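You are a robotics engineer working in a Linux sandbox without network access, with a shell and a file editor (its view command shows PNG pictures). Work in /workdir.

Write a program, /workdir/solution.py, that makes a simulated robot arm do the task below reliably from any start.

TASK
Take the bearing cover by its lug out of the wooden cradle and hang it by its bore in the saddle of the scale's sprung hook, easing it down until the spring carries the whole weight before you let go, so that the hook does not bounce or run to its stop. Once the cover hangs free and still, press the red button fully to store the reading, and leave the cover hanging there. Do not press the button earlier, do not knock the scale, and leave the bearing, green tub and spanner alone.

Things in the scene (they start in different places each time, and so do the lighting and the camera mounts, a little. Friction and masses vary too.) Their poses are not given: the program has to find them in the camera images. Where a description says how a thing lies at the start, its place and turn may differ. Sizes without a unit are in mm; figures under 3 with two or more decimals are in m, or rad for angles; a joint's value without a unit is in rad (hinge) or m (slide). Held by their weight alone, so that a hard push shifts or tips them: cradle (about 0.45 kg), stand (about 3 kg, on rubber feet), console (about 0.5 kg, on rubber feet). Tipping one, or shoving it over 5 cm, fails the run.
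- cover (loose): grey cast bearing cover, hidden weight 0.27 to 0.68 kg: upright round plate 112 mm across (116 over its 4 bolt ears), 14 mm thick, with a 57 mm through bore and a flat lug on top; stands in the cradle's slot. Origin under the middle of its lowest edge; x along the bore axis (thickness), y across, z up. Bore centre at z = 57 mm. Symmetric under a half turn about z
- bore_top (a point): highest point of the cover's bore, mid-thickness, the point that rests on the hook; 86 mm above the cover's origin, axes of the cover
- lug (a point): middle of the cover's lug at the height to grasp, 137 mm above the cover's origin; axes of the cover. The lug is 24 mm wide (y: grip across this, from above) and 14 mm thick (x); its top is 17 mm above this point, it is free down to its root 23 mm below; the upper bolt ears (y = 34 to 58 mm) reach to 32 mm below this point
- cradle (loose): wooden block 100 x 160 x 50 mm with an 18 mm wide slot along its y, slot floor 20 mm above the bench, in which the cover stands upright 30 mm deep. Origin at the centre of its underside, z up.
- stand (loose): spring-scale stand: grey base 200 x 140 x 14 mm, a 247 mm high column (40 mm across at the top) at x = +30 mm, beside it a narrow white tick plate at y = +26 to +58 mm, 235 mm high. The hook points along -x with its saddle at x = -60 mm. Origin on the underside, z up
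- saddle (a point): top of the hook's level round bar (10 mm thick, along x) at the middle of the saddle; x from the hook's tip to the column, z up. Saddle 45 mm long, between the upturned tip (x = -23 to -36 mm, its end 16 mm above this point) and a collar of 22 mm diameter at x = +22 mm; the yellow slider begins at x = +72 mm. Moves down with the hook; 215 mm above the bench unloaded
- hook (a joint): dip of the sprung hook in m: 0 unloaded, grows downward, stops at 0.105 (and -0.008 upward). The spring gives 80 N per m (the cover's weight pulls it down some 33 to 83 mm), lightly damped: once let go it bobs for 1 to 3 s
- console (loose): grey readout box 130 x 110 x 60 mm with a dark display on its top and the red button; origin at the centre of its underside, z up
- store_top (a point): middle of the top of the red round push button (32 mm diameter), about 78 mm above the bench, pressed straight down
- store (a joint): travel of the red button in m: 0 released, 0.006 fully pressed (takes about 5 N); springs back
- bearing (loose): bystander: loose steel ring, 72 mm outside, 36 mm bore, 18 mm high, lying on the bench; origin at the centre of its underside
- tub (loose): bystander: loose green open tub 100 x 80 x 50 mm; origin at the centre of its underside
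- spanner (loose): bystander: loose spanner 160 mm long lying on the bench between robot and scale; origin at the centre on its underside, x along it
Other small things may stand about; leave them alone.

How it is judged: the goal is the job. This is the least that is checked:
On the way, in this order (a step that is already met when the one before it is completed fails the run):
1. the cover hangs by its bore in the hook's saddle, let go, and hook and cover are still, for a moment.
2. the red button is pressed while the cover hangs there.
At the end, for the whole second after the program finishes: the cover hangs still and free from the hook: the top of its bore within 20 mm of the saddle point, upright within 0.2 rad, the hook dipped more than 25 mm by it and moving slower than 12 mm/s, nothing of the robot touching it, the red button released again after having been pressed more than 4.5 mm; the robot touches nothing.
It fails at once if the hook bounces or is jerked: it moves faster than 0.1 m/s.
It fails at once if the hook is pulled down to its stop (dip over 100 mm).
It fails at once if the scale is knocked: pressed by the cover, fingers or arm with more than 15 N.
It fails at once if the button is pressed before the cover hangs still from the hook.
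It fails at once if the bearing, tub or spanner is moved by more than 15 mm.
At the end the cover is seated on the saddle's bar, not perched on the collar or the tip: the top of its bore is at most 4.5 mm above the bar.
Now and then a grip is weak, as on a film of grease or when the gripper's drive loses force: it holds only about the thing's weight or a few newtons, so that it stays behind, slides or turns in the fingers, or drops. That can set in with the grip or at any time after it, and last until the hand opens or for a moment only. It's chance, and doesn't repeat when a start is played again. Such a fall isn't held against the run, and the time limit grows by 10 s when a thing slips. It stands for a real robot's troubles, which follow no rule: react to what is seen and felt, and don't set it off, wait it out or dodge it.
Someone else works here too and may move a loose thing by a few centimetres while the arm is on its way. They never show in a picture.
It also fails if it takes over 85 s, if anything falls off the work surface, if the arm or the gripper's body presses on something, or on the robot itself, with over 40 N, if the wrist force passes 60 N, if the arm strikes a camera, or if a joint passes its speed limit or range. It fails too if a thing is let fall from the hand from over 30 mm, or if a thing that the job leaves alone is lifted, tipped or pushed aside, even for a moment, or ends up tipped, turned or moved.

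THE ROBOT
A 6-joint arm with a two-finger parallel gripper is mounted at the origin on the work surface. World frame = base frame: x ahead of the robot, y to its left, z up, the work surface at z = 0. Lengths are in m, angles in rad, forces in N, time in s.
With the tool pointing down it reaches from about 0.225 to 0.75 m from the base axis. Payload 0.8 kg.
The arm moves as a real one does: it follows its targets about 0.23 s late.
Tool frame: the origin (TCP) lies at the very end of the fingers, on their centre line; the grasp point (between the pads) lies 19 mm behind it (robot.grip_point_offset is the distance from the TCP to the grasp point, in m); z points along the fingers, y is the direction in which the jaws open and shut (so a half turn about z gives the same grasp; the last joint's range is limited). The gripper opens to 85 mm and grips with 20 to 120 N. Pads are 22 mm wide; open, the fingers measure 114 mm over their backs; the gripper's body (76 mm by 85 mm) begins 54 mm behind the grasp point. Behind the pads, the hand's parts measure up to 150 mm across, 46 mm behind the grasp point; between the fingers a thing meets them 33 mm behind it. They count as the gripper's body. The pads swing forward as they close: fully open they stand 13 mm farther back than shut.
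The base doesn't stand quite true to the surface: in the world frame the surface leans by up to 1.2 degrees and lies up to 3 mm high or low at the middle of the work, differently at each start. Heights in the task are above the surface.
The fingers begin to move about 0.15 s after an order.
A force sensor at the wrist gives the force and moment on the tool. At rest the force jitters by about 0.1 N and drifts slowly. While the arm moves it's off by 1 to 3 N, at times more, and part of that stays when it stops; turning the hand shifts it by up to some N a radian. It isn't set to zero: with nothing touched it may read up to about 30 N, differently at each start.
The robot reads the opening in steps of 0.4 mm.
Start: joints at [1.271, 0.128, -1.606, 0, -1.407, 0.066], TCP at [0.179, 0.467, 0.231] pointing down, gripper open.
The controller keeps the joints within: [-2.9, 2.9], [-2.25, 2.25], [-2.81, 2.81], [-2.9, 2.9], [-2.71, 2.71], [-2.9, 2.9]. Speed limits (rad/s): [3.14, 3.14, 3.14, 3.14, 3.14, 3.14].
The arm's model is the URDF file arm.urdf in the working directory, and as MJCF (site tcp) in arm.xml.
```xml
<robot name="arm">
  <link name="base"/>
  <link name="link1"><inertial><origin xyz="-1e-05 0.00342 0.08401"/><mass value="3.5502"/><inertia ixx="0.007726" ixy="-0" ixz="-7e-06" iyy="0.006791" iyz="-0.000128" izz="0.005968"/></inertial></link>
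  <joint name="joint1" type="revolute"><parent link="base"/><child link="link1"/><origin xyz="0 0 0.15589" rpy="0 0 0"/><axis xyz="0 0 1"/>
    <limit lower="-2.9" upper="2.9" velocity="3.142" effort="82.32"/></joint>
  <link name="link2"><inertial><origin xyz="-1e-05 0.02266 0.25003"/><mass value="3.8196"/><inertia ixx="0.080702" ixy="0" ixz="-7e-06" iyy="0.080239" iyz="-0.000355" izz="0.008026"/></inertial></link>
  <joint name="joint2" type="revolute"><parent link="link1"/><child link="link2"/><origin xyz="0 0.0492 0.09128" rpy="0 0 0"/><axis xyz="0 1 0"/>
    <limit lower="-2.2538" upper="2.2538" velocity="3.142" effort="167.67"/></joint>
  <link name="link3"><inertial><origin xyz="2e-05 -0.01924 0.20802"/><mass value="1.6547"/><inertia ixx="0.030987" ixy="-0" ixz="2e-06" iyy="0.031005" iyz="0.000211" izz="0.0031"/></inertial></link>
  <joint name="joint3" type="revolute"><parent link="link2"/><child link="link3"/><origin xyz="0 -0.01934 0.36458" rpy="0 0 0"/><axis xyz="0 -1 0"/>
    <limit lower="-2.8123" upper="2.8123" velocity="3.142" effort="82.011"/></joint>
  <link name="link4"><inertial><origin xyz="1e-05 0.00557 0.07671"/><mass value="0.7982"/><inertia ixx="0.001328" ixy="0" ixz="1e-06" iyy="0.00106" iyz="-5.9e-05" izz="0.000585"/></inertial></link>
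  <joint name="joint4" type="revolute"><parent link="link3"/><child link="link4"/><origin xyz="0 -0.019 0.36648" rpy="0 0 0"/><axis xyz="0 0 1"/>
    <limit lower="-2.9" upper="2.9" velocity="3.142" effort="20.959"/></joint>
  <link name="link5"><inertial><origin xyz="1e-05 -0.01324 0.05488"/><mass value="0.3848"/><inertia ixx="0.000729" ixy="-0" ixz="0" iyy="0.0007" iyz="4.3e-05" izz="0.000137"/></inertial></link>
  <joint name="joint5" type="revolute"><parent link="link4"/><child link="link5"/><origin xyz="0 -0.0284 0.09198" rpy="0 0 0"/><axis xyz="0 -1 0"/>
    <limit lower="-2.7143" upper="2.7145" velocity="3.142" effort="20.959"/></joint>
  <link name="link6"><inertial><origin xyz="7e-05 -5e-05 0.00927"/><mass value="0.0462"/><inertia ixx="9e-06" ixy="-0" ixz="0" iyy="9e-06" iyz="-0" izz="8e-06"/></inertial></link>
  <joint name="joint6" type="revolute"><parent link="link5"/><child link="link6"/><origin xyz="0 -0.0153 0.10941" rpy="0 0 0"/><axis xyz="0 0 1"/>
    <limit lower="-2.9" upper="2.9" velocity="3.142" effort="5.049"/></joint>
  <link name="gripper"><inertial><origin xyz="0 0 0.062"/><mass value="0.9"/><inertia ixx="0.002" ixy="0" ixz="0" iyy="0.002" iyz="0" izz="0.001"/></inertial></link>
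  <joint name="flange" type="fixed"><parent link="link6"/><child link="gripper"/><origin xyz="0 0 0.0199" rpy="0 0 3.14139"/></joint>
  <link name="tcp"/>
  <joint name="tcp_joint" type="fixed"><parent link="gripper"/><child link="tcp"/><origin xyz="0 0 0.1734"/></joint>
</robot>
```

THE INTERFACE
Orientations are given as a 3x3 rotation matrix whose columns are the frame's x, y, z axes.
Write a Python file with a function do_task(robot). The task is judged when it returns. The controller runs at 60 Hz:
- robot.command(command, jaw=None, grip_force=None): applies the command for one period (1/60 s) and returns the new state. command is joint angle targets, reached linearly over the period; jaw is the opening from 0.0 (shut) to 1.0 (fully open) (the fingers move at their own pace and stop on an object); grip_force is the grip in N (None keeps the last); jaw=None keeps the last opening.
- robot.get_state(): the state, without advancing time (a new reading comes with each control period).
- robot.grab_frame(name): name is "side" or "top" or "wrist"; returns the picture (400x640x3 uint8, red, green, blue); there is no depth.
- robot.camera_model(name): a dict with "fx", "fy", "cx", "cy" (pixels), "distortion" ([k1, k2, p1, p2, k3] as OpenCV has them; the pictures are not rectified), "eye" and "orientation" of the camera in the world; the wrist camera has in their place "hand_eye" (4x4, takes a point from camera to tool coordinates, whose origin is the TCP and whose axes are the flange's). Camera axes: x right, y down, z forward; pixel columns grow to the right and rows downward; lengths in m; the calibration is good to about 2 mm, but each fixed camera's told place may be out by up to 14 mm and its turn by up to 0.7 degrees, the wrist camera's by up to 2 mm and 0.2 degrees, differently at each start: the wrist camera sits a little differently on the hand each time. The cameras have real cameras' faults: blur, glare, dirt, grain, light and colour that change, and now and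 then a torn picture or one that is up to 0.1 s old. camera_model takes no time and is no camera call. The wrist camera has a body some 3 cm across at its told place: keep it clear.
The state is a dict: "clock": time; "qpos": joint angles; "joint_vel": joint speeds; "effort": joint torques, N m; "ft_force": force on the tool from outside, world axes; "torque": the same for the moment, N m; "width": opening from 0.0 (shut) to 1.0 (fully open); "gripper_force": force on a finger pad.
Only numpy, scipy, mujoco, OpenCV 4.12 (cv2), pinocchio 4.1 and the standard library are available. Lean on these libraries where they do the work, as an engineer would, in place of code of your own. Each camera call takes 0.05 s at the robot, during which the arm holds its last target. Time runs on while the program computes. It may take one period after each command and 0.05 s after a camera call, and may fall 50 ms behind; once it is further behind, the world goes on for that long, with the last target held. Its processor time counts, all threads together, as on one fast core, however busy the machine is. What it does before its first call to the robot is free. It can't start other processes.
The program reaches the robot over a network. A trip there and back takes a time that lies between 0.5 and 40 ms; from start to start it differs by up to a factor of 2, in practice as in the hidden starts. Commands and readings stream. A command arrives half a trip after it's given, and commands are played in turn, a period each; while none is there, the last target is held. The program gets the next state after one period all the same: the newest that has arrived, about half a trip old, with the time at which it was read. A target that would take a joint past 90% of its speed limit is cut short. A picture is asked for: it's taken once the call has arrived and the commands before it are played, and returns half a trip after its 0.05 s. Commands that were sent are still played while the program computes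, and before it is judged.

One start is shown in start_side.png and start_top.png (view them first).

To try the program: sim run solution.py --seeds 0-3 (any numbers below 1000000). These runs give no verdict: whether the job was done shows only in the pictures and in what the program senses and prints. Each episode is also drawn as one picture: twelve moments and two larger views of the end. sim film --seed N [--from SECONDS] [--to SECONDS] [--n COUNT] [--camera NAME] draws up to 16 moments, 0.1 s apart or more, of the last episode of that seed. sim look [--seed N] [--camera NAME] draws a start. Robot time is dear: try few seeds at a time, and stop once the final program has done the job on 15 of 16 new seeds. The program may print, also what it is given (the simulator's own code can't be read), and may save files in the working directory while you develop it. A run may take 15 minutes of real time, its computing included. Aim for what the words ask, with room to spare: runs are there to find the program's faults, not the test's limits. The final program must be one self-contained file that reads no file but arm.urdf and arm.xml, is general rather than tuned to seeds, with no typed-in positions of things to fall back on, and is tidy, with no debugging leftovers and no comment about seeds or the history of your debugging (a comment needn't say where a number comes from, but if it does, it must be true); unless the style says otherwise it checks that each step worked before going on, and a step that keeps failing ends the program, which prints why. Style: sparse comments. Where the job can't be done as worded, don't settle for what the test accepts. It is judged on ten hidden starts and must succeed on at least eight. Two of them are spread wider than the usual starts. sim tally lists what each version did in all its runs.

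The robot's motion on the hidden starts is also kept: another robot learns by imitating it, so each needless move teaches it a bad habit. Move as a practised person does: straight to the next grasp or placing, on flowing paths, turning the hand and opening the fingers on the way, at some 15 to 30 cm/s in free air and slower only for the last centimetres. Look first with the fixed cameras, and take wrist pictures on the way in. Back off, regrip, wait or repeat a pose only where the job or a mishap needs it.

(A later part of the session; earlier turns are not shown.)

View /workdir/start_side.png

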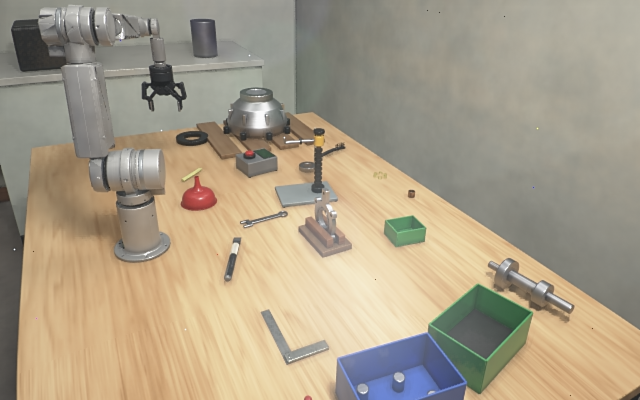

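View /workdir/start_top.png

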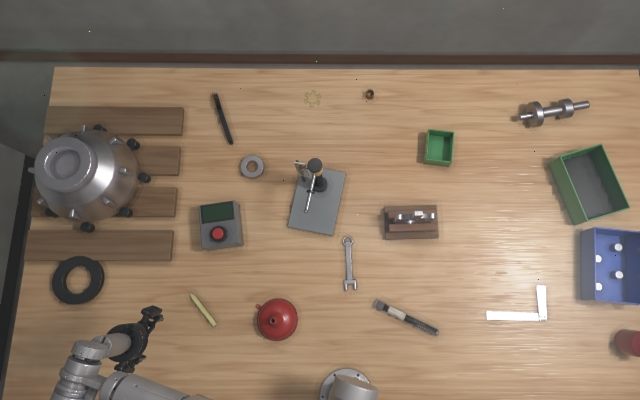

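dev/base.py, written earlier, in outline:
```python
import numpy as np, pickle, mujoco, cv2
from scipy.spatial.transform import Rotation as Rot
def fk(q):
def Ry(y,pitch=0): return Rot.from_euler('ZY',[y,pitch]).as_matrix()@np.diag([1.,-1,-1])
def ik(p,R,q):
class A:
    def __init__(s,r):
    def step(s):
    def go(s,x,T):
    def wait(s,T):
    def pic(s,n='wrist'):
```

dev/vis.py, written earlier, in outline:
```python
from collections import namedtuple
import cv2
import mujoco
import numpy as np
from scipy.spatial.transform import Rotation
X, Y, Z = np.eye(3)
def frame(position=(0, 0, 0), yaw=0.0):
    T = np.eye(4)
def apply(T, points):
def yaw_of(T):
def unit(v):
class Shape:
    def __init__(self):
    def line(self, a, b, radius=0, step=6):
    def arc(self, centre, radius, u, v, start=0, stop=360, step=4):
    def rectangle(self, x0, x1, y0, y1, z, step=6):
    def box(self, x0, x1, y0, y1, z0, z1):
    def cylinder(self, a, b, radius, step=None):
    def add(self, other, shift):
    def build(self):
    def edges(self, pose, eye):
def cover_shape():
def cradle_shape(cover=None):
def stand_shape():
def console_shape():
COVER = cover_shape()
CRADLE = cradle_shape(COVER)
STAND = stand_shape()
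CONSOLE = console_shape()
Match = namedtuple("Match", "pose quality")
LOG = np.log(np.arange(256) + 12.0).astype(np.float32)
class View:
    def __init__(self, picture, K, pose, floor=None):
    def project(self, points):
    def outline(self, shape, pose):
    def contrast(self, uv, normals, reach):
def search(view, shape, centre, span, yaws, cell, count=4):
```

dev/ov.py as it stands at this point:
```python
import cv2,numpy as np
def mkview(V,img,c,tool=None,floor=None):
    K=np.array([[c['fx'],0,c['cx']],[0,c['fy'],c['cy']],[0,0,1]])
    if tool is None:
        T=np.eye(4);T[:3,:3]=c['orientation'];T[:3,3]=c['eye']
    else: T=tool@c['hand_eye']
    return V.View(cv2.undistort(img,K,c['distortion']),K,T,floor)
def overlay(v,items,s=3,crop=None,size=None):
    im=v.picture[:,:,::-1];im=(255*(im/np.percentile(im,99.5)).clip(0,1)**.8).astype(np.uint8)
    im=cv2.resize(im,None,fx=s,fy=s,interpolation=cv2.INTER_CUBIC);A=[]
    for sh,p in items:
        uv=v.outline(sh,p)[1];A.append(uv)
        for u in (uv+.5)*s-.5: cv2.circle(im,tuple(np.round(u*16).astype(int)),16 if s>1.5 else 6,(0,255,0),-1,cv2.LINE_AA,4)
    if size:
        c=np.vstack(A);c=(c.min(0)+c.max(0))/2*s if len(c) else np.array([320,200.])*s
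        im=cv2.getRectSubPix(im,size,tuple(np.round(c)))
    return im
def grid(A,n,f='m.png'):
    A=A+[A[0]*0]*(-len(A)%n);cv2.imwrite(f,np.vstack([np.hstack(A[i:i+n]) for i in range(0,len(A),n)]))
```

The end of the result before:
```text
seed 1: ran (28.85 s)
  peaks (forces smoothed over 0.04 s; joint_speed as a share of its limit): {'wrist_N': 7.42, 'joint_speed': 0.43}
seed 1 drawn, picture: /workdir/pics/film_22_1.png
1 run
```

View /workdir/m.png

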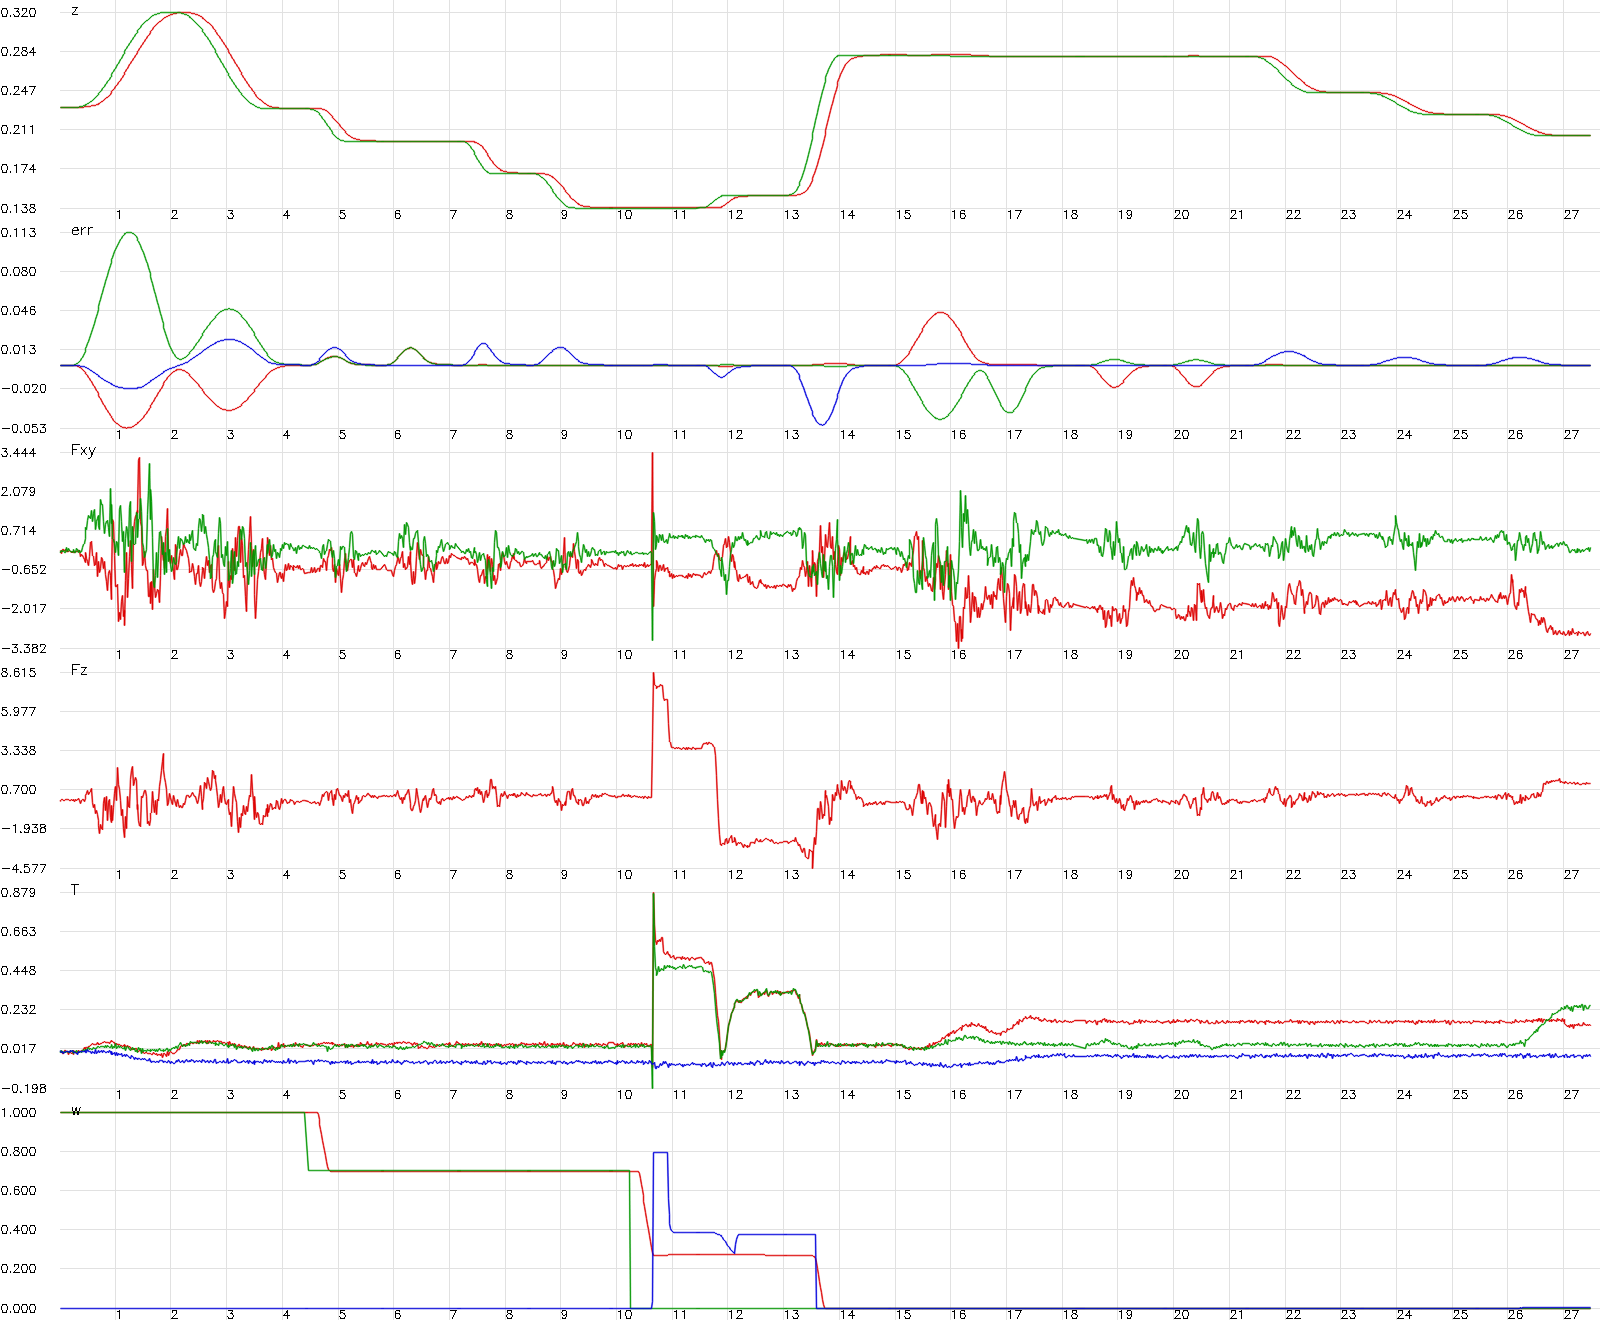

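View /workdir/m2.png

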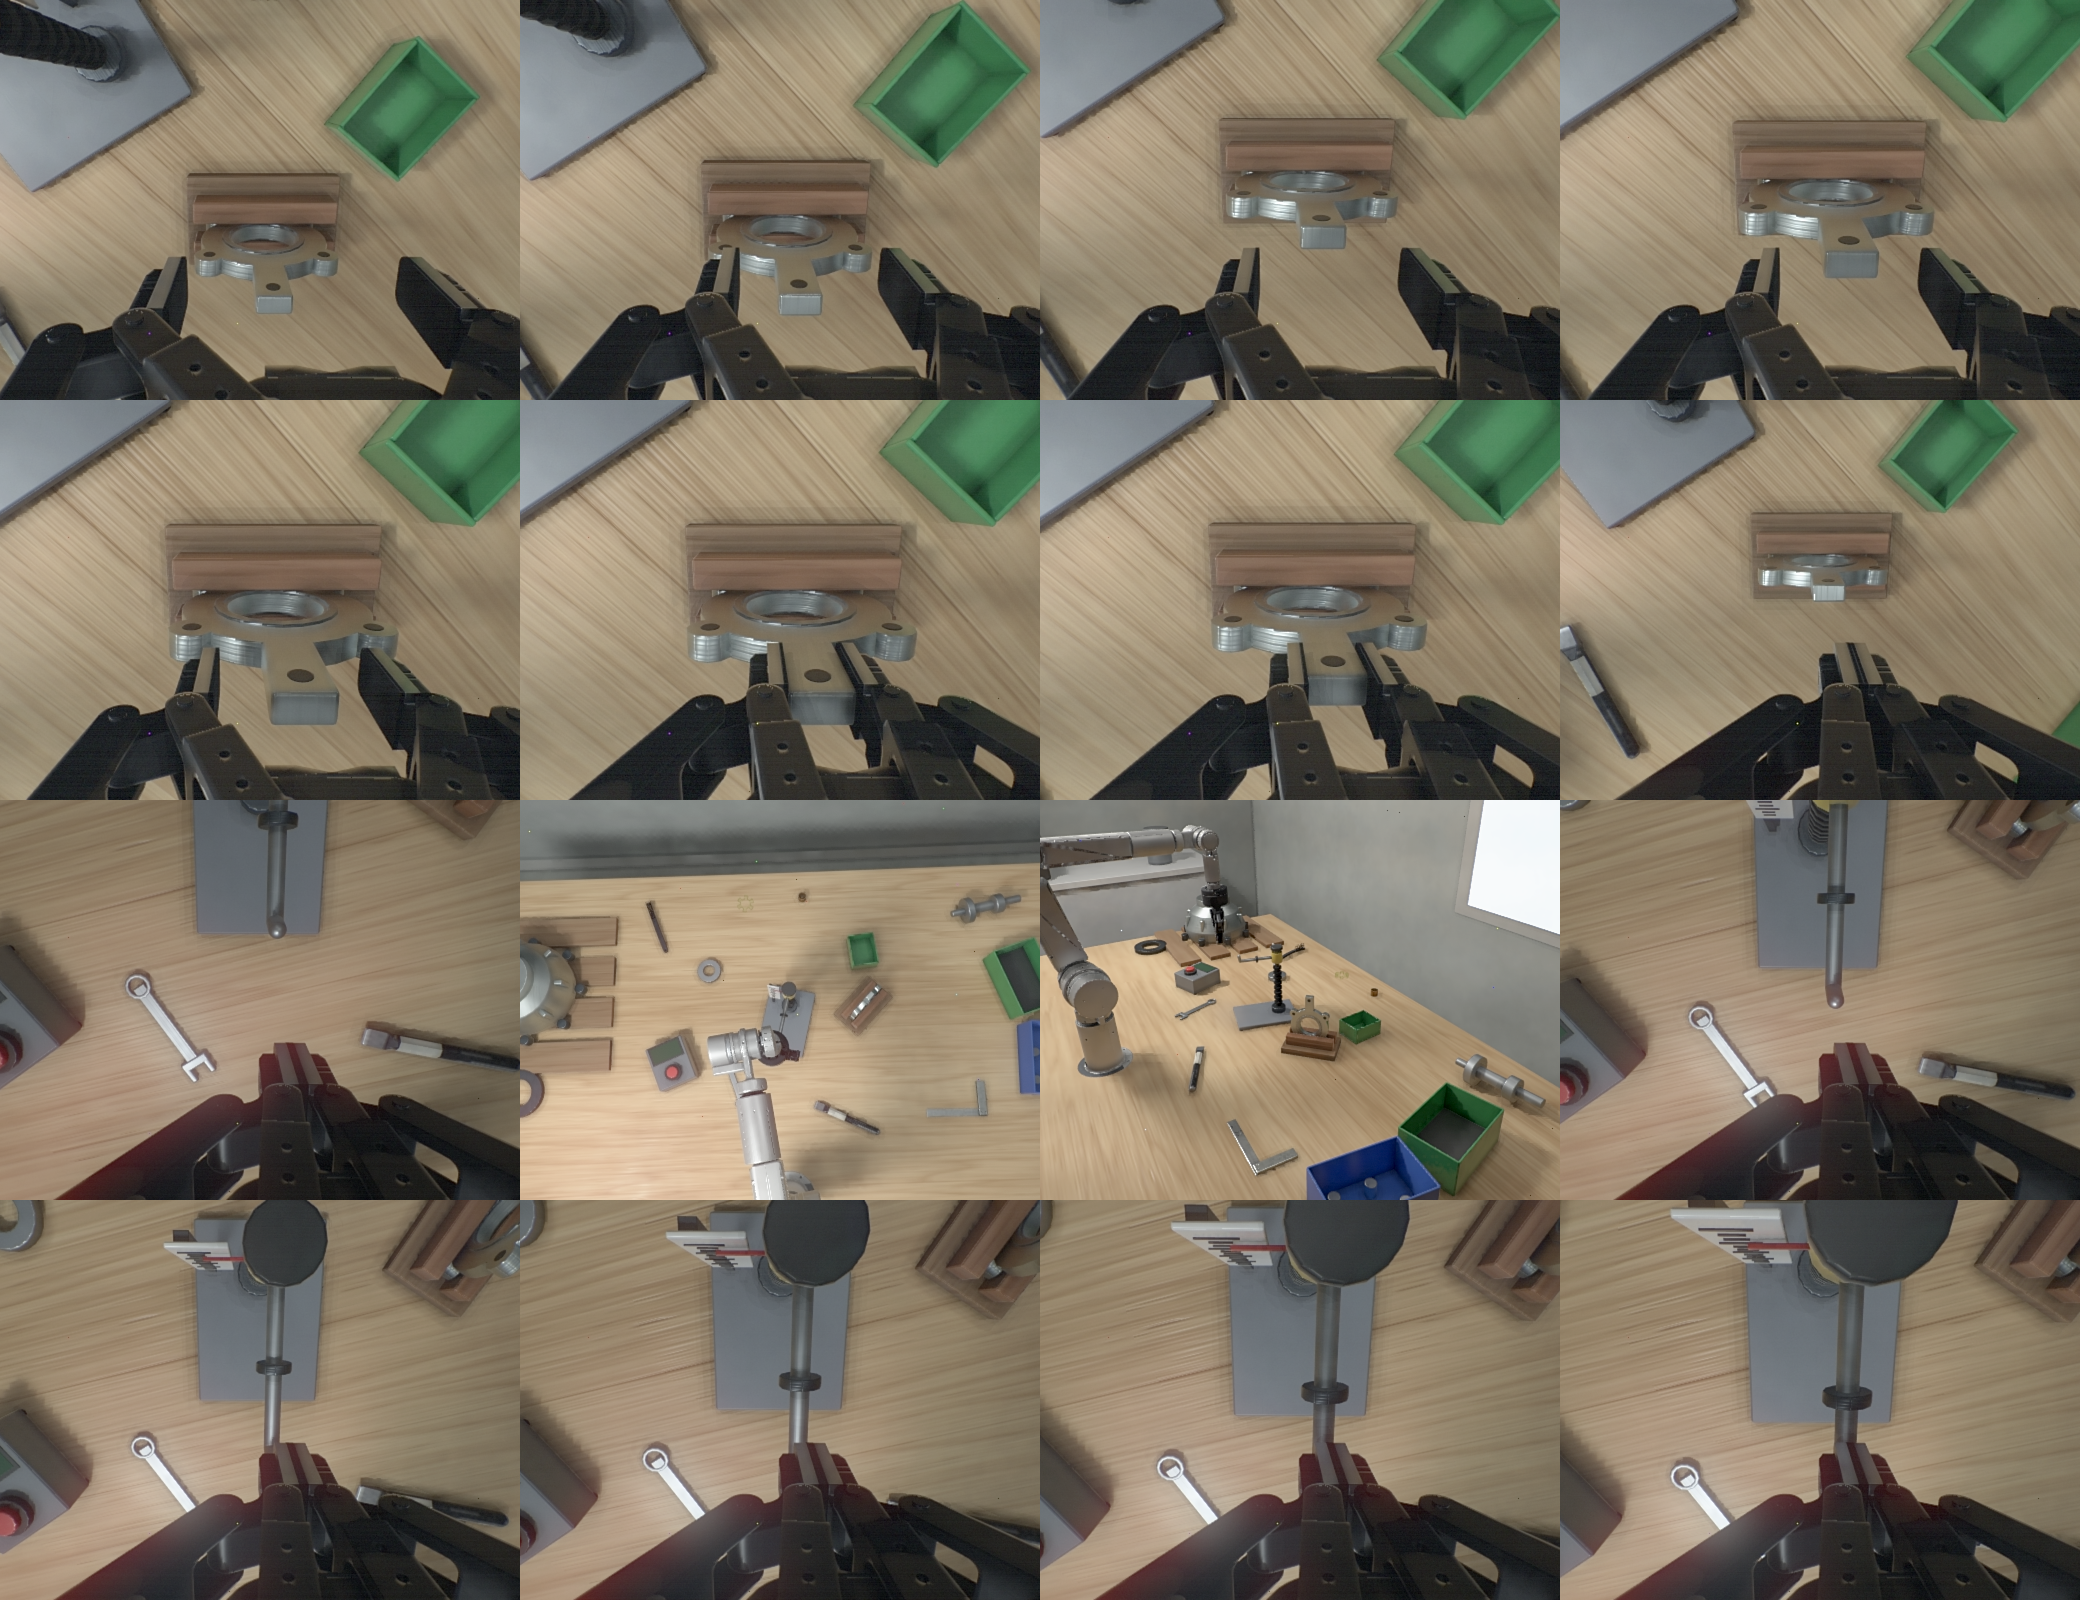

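```bash
cd /workdir; cat > dev/t2.py <<'E'
import sys,time;sys.path.insert(0,'dev')
from base import *;import vis as V;from ov import *
np.set_printoptions(precision=4,suppress=True)
d=pickle.load(open('data/e2.pkl','rb'));A=[]
def view(i):
    p=d['pics'][i];a,R=fk(p['q']);T=np.eye(4);T[:3,:3]=R;T[:3,3]=a
    return mkview(V,p['img'],d['cam']['wrist'],T,340)
for i in range(5):
    v=view(i)
    C=V.search(v,V.CRADLE,np.array([.54,-.24,0]),(.03,.03),.79+np.arange(-1,2)*.07,.003,2)
    m=V.fit(v,V.CRADLE,C[0][0],[.02,.02,.01,.015,.015,.1]);m2=V.fit(v,V.COVER,m.pose@V.frame((0,0,.02)),[.003,.005,.004,.02,.02,.03]);
    for m in(m,m2):print(i,m.pose[:3,3],Rot.from_matrix(m.pose[:3,:3]).as_euler('xyz'),m.quality)
    if i in(0,1,4):
        A.append(overlay(v,[(V.COVER,m.pose)],3.5,size=(850,700)))
        yy,zz=np.meshgrid((np.arange(850)-425)/5e3,.16-np.arange(700)/5e3)
        uv=v.project(V.apply(m.pose,np.stack([yy*0+.007,yy,zz],-1))).astype(np.float32)
        im=cv2.remap(v.picture[:,:,::-1].copy(),uv,None,cv2.INTER_CUBIC);im=cv2.convertScaleAbs(im,alpha=1.5)
        for a in range(25,850,50):
            for b in range(0,700,50):cv2.circle(im,(a,b),2,(0,255,255),-1)
        A.append(im)
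grid(A,2)
E
python dev/t2.py
```

View /workdir/m.png

```text
0 [ 0.5408 -0.2421 -0.0045] [-0.0087 -0.0041  0.7994] 0.47380802818049506
0 [ 0.5399 -0.2409  0.0148] [-0.0019 -0.0102  0.7964] 0.4948576282275925
1 [ 0.5414 -0.2417 -0.0039] [-0.0092 -0.0043  0.8096] 0.4498090361375609
1 [ 0.5392 -0.2407  0.0157] [ 0.0038 -0.0024  0.7994] 0.49068901673315335
2 [ 0.5419 -0.2407 -0.0061] [-0.0055 -0.0136  0.7901] 0.506171851749798
2 [ 0.5415 -0.2408  0.0131] [-0.0033 -0.0172  0.7926] 0.49611122840196387
3 [ 0.542  -0.2406 -0.0034] [-0.0083 -0.0049  0.7956] 0.4543252898548506
3 [ 0.5413 -0.2397  0.0161] [-0.0011 -0.0154  0.7921] 0.45687559967673386
4 [ 0.5423 -0.2409 -0.0039] [-0.0087 -0.0101  0.7921] 0.461428002238189
4 [ 0.5416 -0.2405  0.0155] [-0.0052 -0.0126  0.7987] 0.4351651186923973
```

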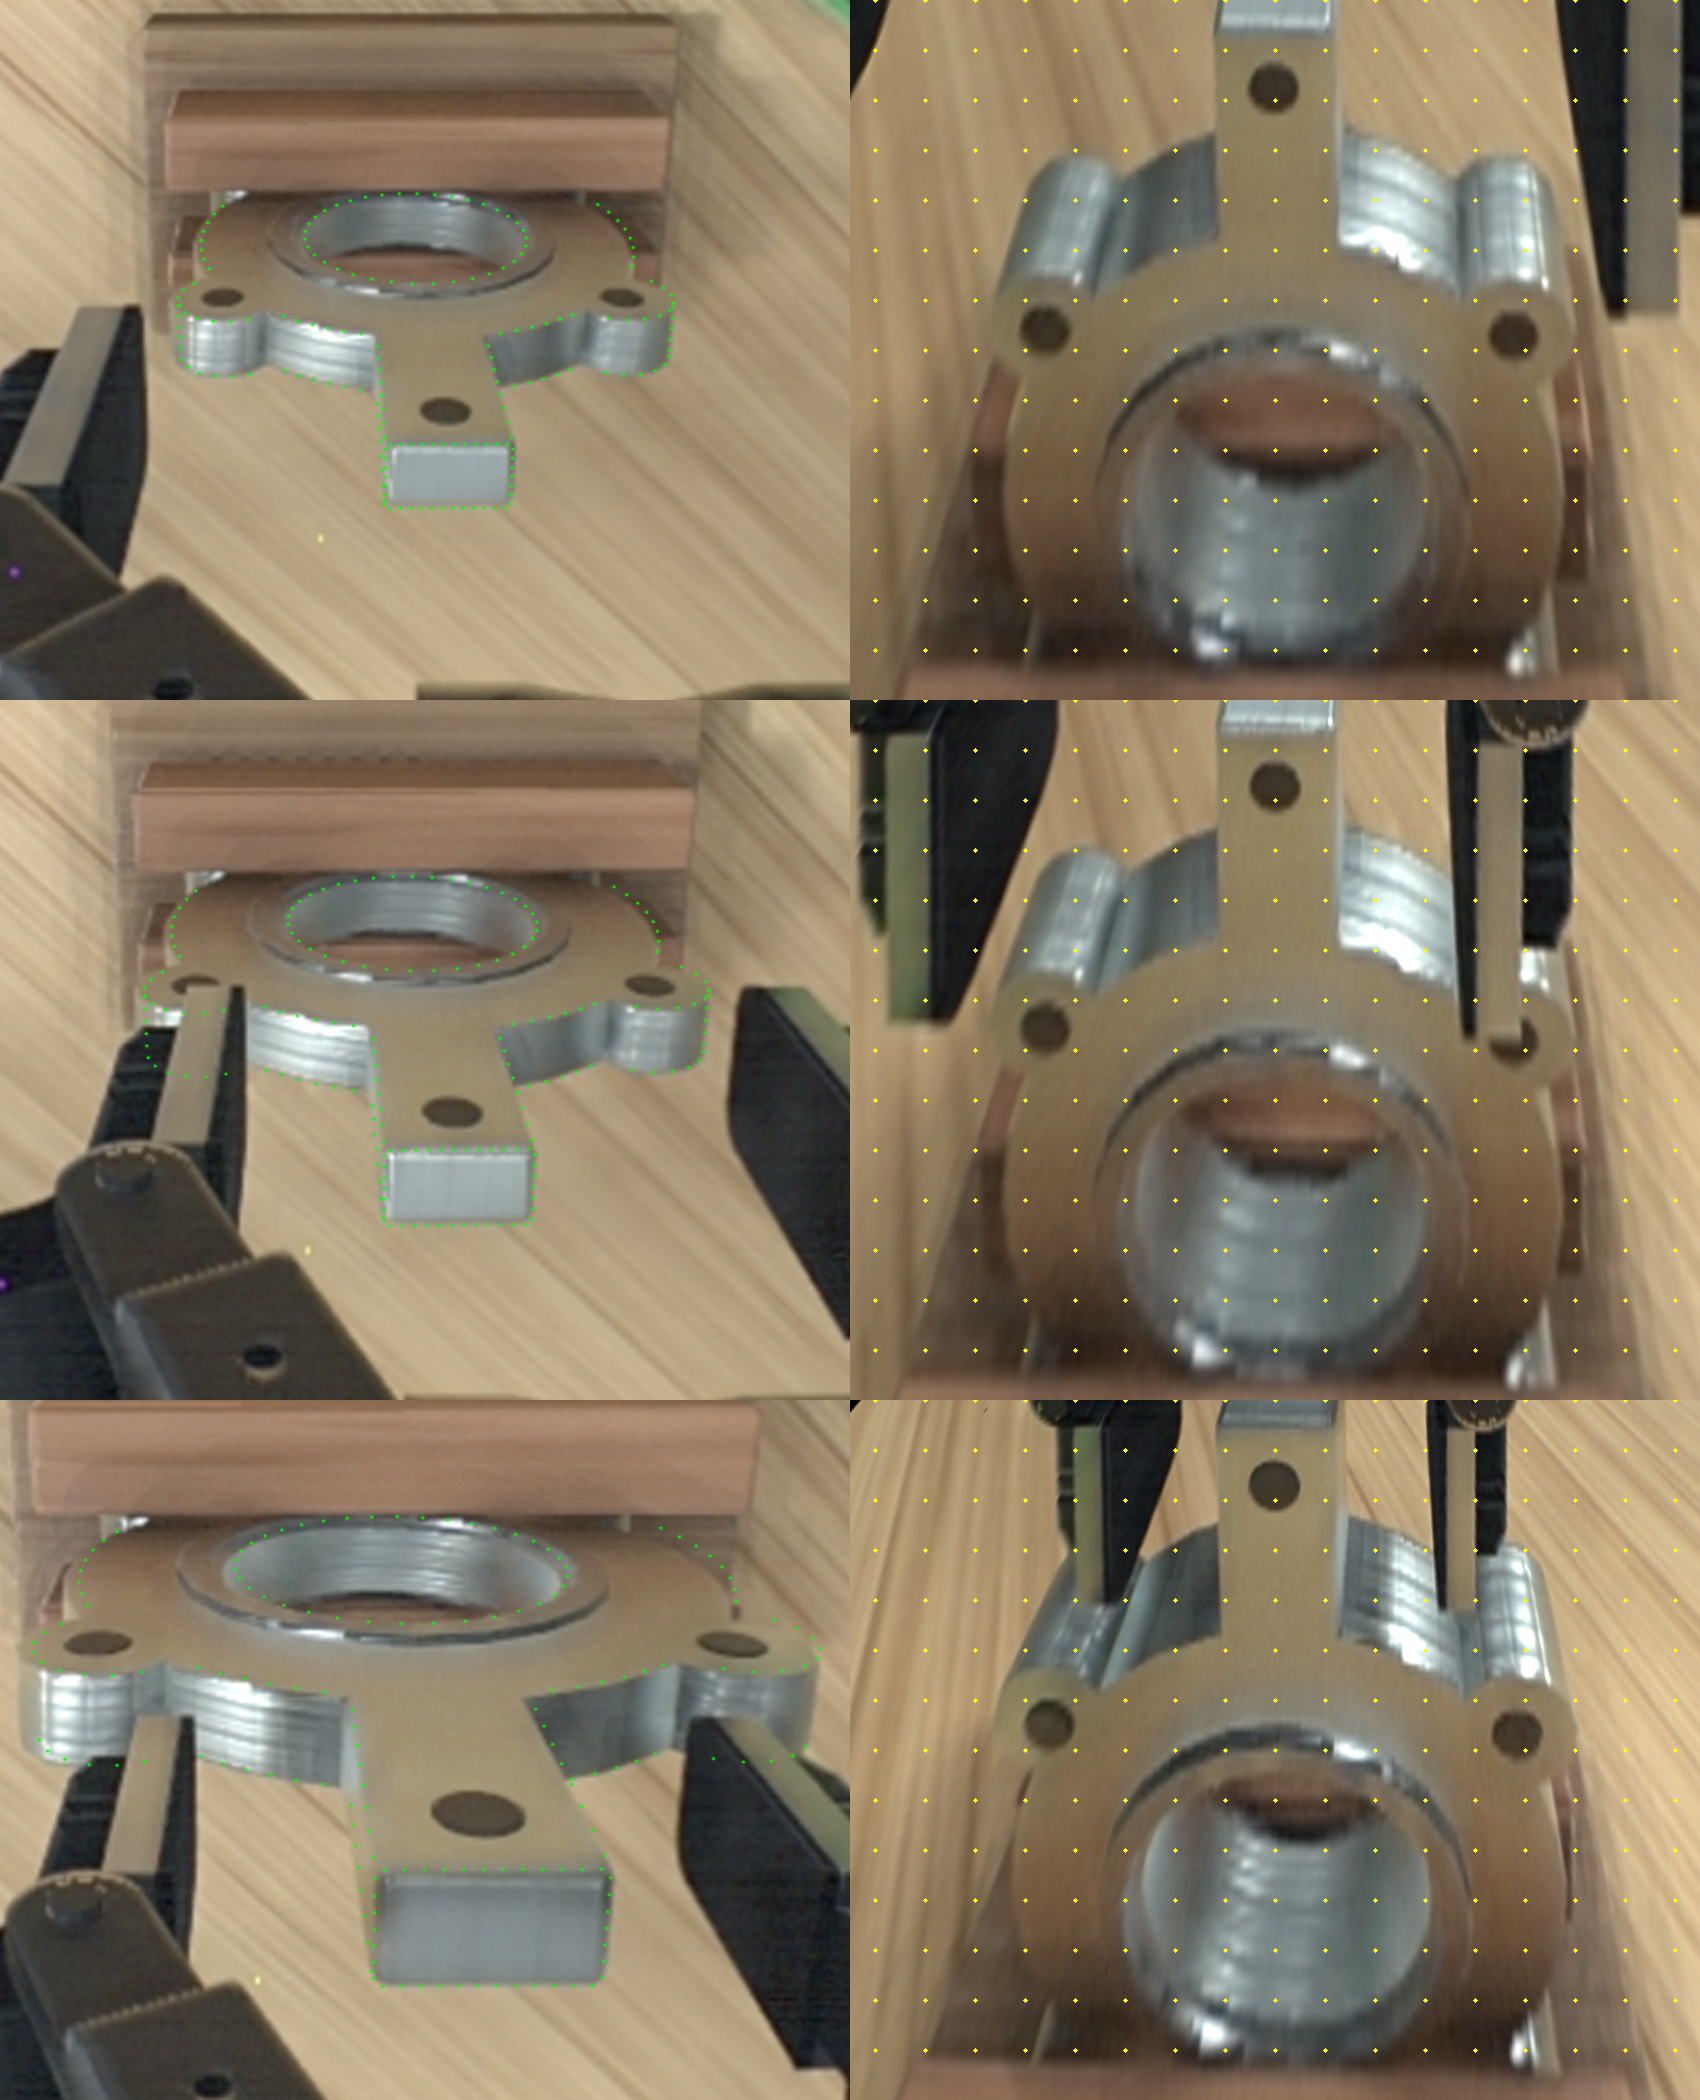

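```bash
cd /workdir; cat > dev/cal.py <<'E'
import sys,time;sys.path.insert(0,'dev')
from base import *;import vis as V;from ov import *
from vis import X,Y,Z,Shape
from scipy.optimize import minimize
np.set_printoptions(precision=4,suppress=True)
def view(f,i,floor):
    d=pickle.load(open(f,'rb'));p=d['pics'][i];a,R=fk(p['q']);T=np.eye(4);T[:3,:3]=R;T[:3,3]=a
    return mkview(V,p['img'],d['cam']['wrist'],T,floor)
def cover(t=7,lw=11.7,lt=154,R=56,ey=46.8,ez=93.5,er=11,hr=4.8,hz=142.6,lr=5,bx=8,br=37,bi=28.5):
    s = Shape()
    s.box(-t, t, -lw, lw, 110, lt)
    s.cylinder((-t, 0, 57), (t, 0, 57), R)
    s.rectangle(-t, t, -lw, lw, lt, step=2)
    for side in (-1, 1):
        s.cylinder((-t, ey * side, ez), (t, ey * side, ez), er, step=3)
        for x in (-t, t):
            s.line((x, lw * side, 114), (x, lw * side, lt), step=5)
            s.arc((x, 0, 57), R, side * Y, Z, 52, 76)
            s.arc((x, 0, 57), R, side * Y, Z, -10, 24, step=6)
            s.arc((x, ey * side, ez), er, side * Y, Z, -50, 125)
            s.arc((x, ey * side, ez), hr, Y, Z, step=2.5)
        s.arc((t * side, 0, hz), lr, Y, Z, step=2)
        s.arc((bx * side, 0, 57), bi, Y, Z,-180,20, step=5)
        s.arc((bx * side, 0, 57), br, Y, Z,20,160, step=5)
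    return s.build()
def cradle(a=50,b=80,h=20,r0=9,r1=33,rl=70,rh=50):
    s=Shape();s.box(-a, a, -b, b, 0, h);s.rectangle(-a, a, -b, b, h)
    for x0, x1 in ((-r1, -r0), (r0, r1)):
        s.box(x0, x1, -rl, rl, h, rh);s.rectangle(x0, x1, -rl, rl, rh, step=8)
    s.geoms.append('<body pos="0 0 .02">%s</body>'%''.join(cover().geoms));return s.build()
def stand(x0=-55,x1=145,w=70,h=14,cx=90,cr=20,ch=247,r=5,c0=22.5,c1=28.5,kr=11,tx=-32,tz=225,fr=24,fh=28):
    s = Shape()
    s.box(x0, x1, -w, w, 0, h);s.rectangle(x0, x1, -w, w, h)
    s.cylinder((cx, 0, 14), (cx, 0, 240), 14);s.cylinder((cx, 0, 239), (cx, 0, ch), cr);s.arc((cx, 0, ch), cr, X, Y)
    s.arc((cx,0,fh),fr,X,Y,90,270)
    s.box(89, 91, 26, 58, 100, 235)
    s.cylinder((-21, 0, 210), (21, 0, 210), r, step=2)
    s.cylinder((30, 0, 210), (70, 0, 210), r, step=3)
    s.cylinder((tx, 0, tz), (-25, 0, 212), r, step=3)
    s.arc((tx, 0, tz), r, X, Y, 100, 260, step=2)
    s.cylinder((c0, 0, 210), (c1, 0, 210), kr, step=2)
    for x in (c0,c1): s.arc((x, 0, 210), kr, Y, Z, 0, 180, step=3)
    return s.build()
import inspect
def run(fn,views,p0,free):
    P={k:v.default for k,v in inspect.signature(fn).parameters.items()}
    def pose(x):
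        T=V.frame(x[:3]*1e-3);T[:3,:3]=Rot.from_rotvec(x[3:]*.005).as_matrix();return p0@T
    def sc(sh,x):
        T=pose(x);o=[]
        for v in views:
            _,uv,n=v.outline(sh,T);c=v.contrast(uv,n,0)[:,0];o.append(np.mean(c/(c+.3)))
        return -np.mean(o)
    x=np.zeros(6)
    for it in range(3):
        sh=fn(**P);x=minimize(lambda x:sc(sh,x),x,method='Nelder-Mead',options=dict(initial_simplex=x+np.r_[np.zeros((1,6)),np.eye(6)*.7],xatol=.03)).x
        for k in free:
            c=P[k]+np.arange(-5,6)*(.4 if it==0 else .15);P[k]=round(float(c[np.argmin([sc(fn(**{**P,k:a}),x) for a in c])]),2)
        print(sc(fn(**P),x),P)
    T=pose(x);print(T[:3,3],Rot.from_matrix(T[:3,:3]).as_euler('xyz'));sh=fn(**P)
    for v in views:
        m=V.fit(v,sh,T,[.01,.01,.01,.015,.015,.1]);print('  ',(np.linalg.inv(T)@m.pose)[:3,3]*1e3,Rot.from_matrix(m.pose[:3,:3]).as_euler('xyz'),m.quality)
    return [overlay(v,[(sh,T)],2.5,size=(640,600)) for v in views[-3:]]
vs=[view('data/e2.pkl',i,340) for i in range(5)]
A=run(cover,vs,V.frame((.5405,-.2405,.0155),.797),'t lw lt R ey ez er hr hz lr bx br bi'.split())
A+=run(cradle,vs,V.frame((.5418,-.241,-.004),.795),'a b h r0 r1 rl rh'.split())
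vs=[view('data/e2.pkl',i,240) for i in (8,11,12,13)];
A+=run(stand,vs,V.frame((.4615,.004,0),-.241),'x0 x1 w h cx cr ch r c0 c1 kr tx tz fr fh'.split())
grid(A,3)
E
time python dev/cal.py
```

View /workdir/m.png

```text
-0.4831461 {'t': 6.6, 'lw': 11.7, 'lt': 154.0, 'R': 56.4, 'ey': 47.2, 'ez': 93.5, 'er': 11.4, 'hr': 4.8, 'hz': 141.8, 'lr': 5.0, 'bx': 6.0, 'br': 37.0, 'bi': 30.5}
-0.4908034 {'t': 6.6, 'lw': 11.85, 'lt': 154.0, 'R': 56.4, 'ey': 46.9, 'ez': 93.5, 'er': 11.55, 'hr': 4.65, 'hz': 141.95, 'lr': 5.0, 'bx': 6.0, 'br': 37.15, 'bi': 30.5}
-0.49142608 {'t': 6.6, 'lw': 11.85, 'lt': 154.0, 'R': 56.4, 'ey': 46.75, 'ez': 93.5, 'er': 11.7, 'hr': 4.65, 'hz': 142.1, 'lr': 5.0, 'bx': 6.0, 'br': 37.15, 'bi': 30.5}
[ 0.5389 -0.2379  0.0176] [ 0.0179 -0.0041  0.7793]
   [-0.3964 -0.0751 -1.022 ] [ 0.018  -0.0078  0.7787] 0.7008886858852728
   [-0.1441  0.0983 -0.3359] [ 0.0185 -0.0049  0.7774] 0.657971204597887
   [-0.3563 -0.1667 -0.5855] [ 0.0172 -0.0006  0.7814] 0.6942734856732672
   [-0.1894 -0.5588 -0.6066] [ 0.0145 -0.0026  0.7817] 0.6595280966856084
   [-0.0278 -0.2916 -0.2682] [ 0.0165 -0.005   0.78  ] 0.6502013572914987
-0.49261698 {'a': 50.0, 'b': 79.6, 'h': 20.4, 'r0': 9.4, 'r1': 31.0, 'rl': 70.0, 'rh': 50.4}
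-0.5012991 {'a': 50.0, 'b': 79.6, 'h': 20.4, 'r0': 9.55, 'r1': 30.4, 'rl': 70.0, 'rh': 50.4}
-0.5028356 {'a': 50.0, 'b': 79.6, 'h': 20.4, 'r0': 9.55, 'r1': 30.4, 'rl': 70.0, 'rh': 50.4}
[ 0.5406 -0.2427 -0.0039] [-0.0228  0.0096  0.7978]
   [ 0.3148 -0.0854  1.0809] [-0.0222  0.0113  0.7971] 0.7723615545234553
   [0.2679 0.024  0.3941] [-0.0217  0.0133  0.7967] 0.7162688735122171
   [-0.0212 -0.056  -0.4921] [-0.0216  0.0131  0.8016] 0.6587566673551619
   [ 0.082  -0.1288 -0.2458] [-0.0221  0.0109  0.8011] 0.7189332735406043
   [ 0.1716 -0.007   0.0888] [-0.0211  0.0105  0.7946] 0.6891352772344324
-0.5027028 {'x0': -55.8, 'x1': 143.0, 'w': 70.0, 'h': 13.2, 'cx': 90.8, 'cr': 19.6, 'ch': 246.2, 'r': 5.0, 'c0': 22.5, 'c1': 27.7, 'kr': 10.6, 'tx': -31.2, 'tz': 226.2, 'fr': 26.0, 'fh': 26.0}
-0.51694286 {'x0': -55.8, 'x1': 143.0, 'w': 69.7, 'h': 12.75, 'cx': 90.65, 'cr': 19.6, 'ch': 246.2, 'r': 5.0, 'c0': 22.5, 'c1': 27.55, 'kr': 10.75, 'tx': -31.2, 'tz': 226.35, 'fr': 25.85, 'fh': 25.25}
-0.51977783 {'x0': -55.8, 'x1': 142.85, 'w': 69.7, 'h': 12.45, 'cx': 90.5, 'cr': 19.45, 'ch': 245.45, 'r': 5.0, 'c0': 22.5, 'c1': 27.55, 'kr': 10.6, 'tx': -31.2, 'tz': 226.2, 'fr': 25.7, 'fh': 24.5}
[0.4623 0.0033 0.0002] [-0.0104  0.013  -0.2432]
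   [0.0409 0.719  2.8051] [-0.0084  0.0153 -0.2428] 0.6689779189477373
   [0.2944 0.444  2.0449] [-0.0092  0.013  -0.2424] 0.7273596478850273
   [-0.0001  0.162   0.6588] [-0.0098  0.0126 -0.2437] 0.7328026870577798
   [0.2167 0.542  0.8684] [-0.0078  0.0118 -0.2426] 0.717954368556023

real	0m11.248s
user	0m11.636s
sys	0m0.160s
```

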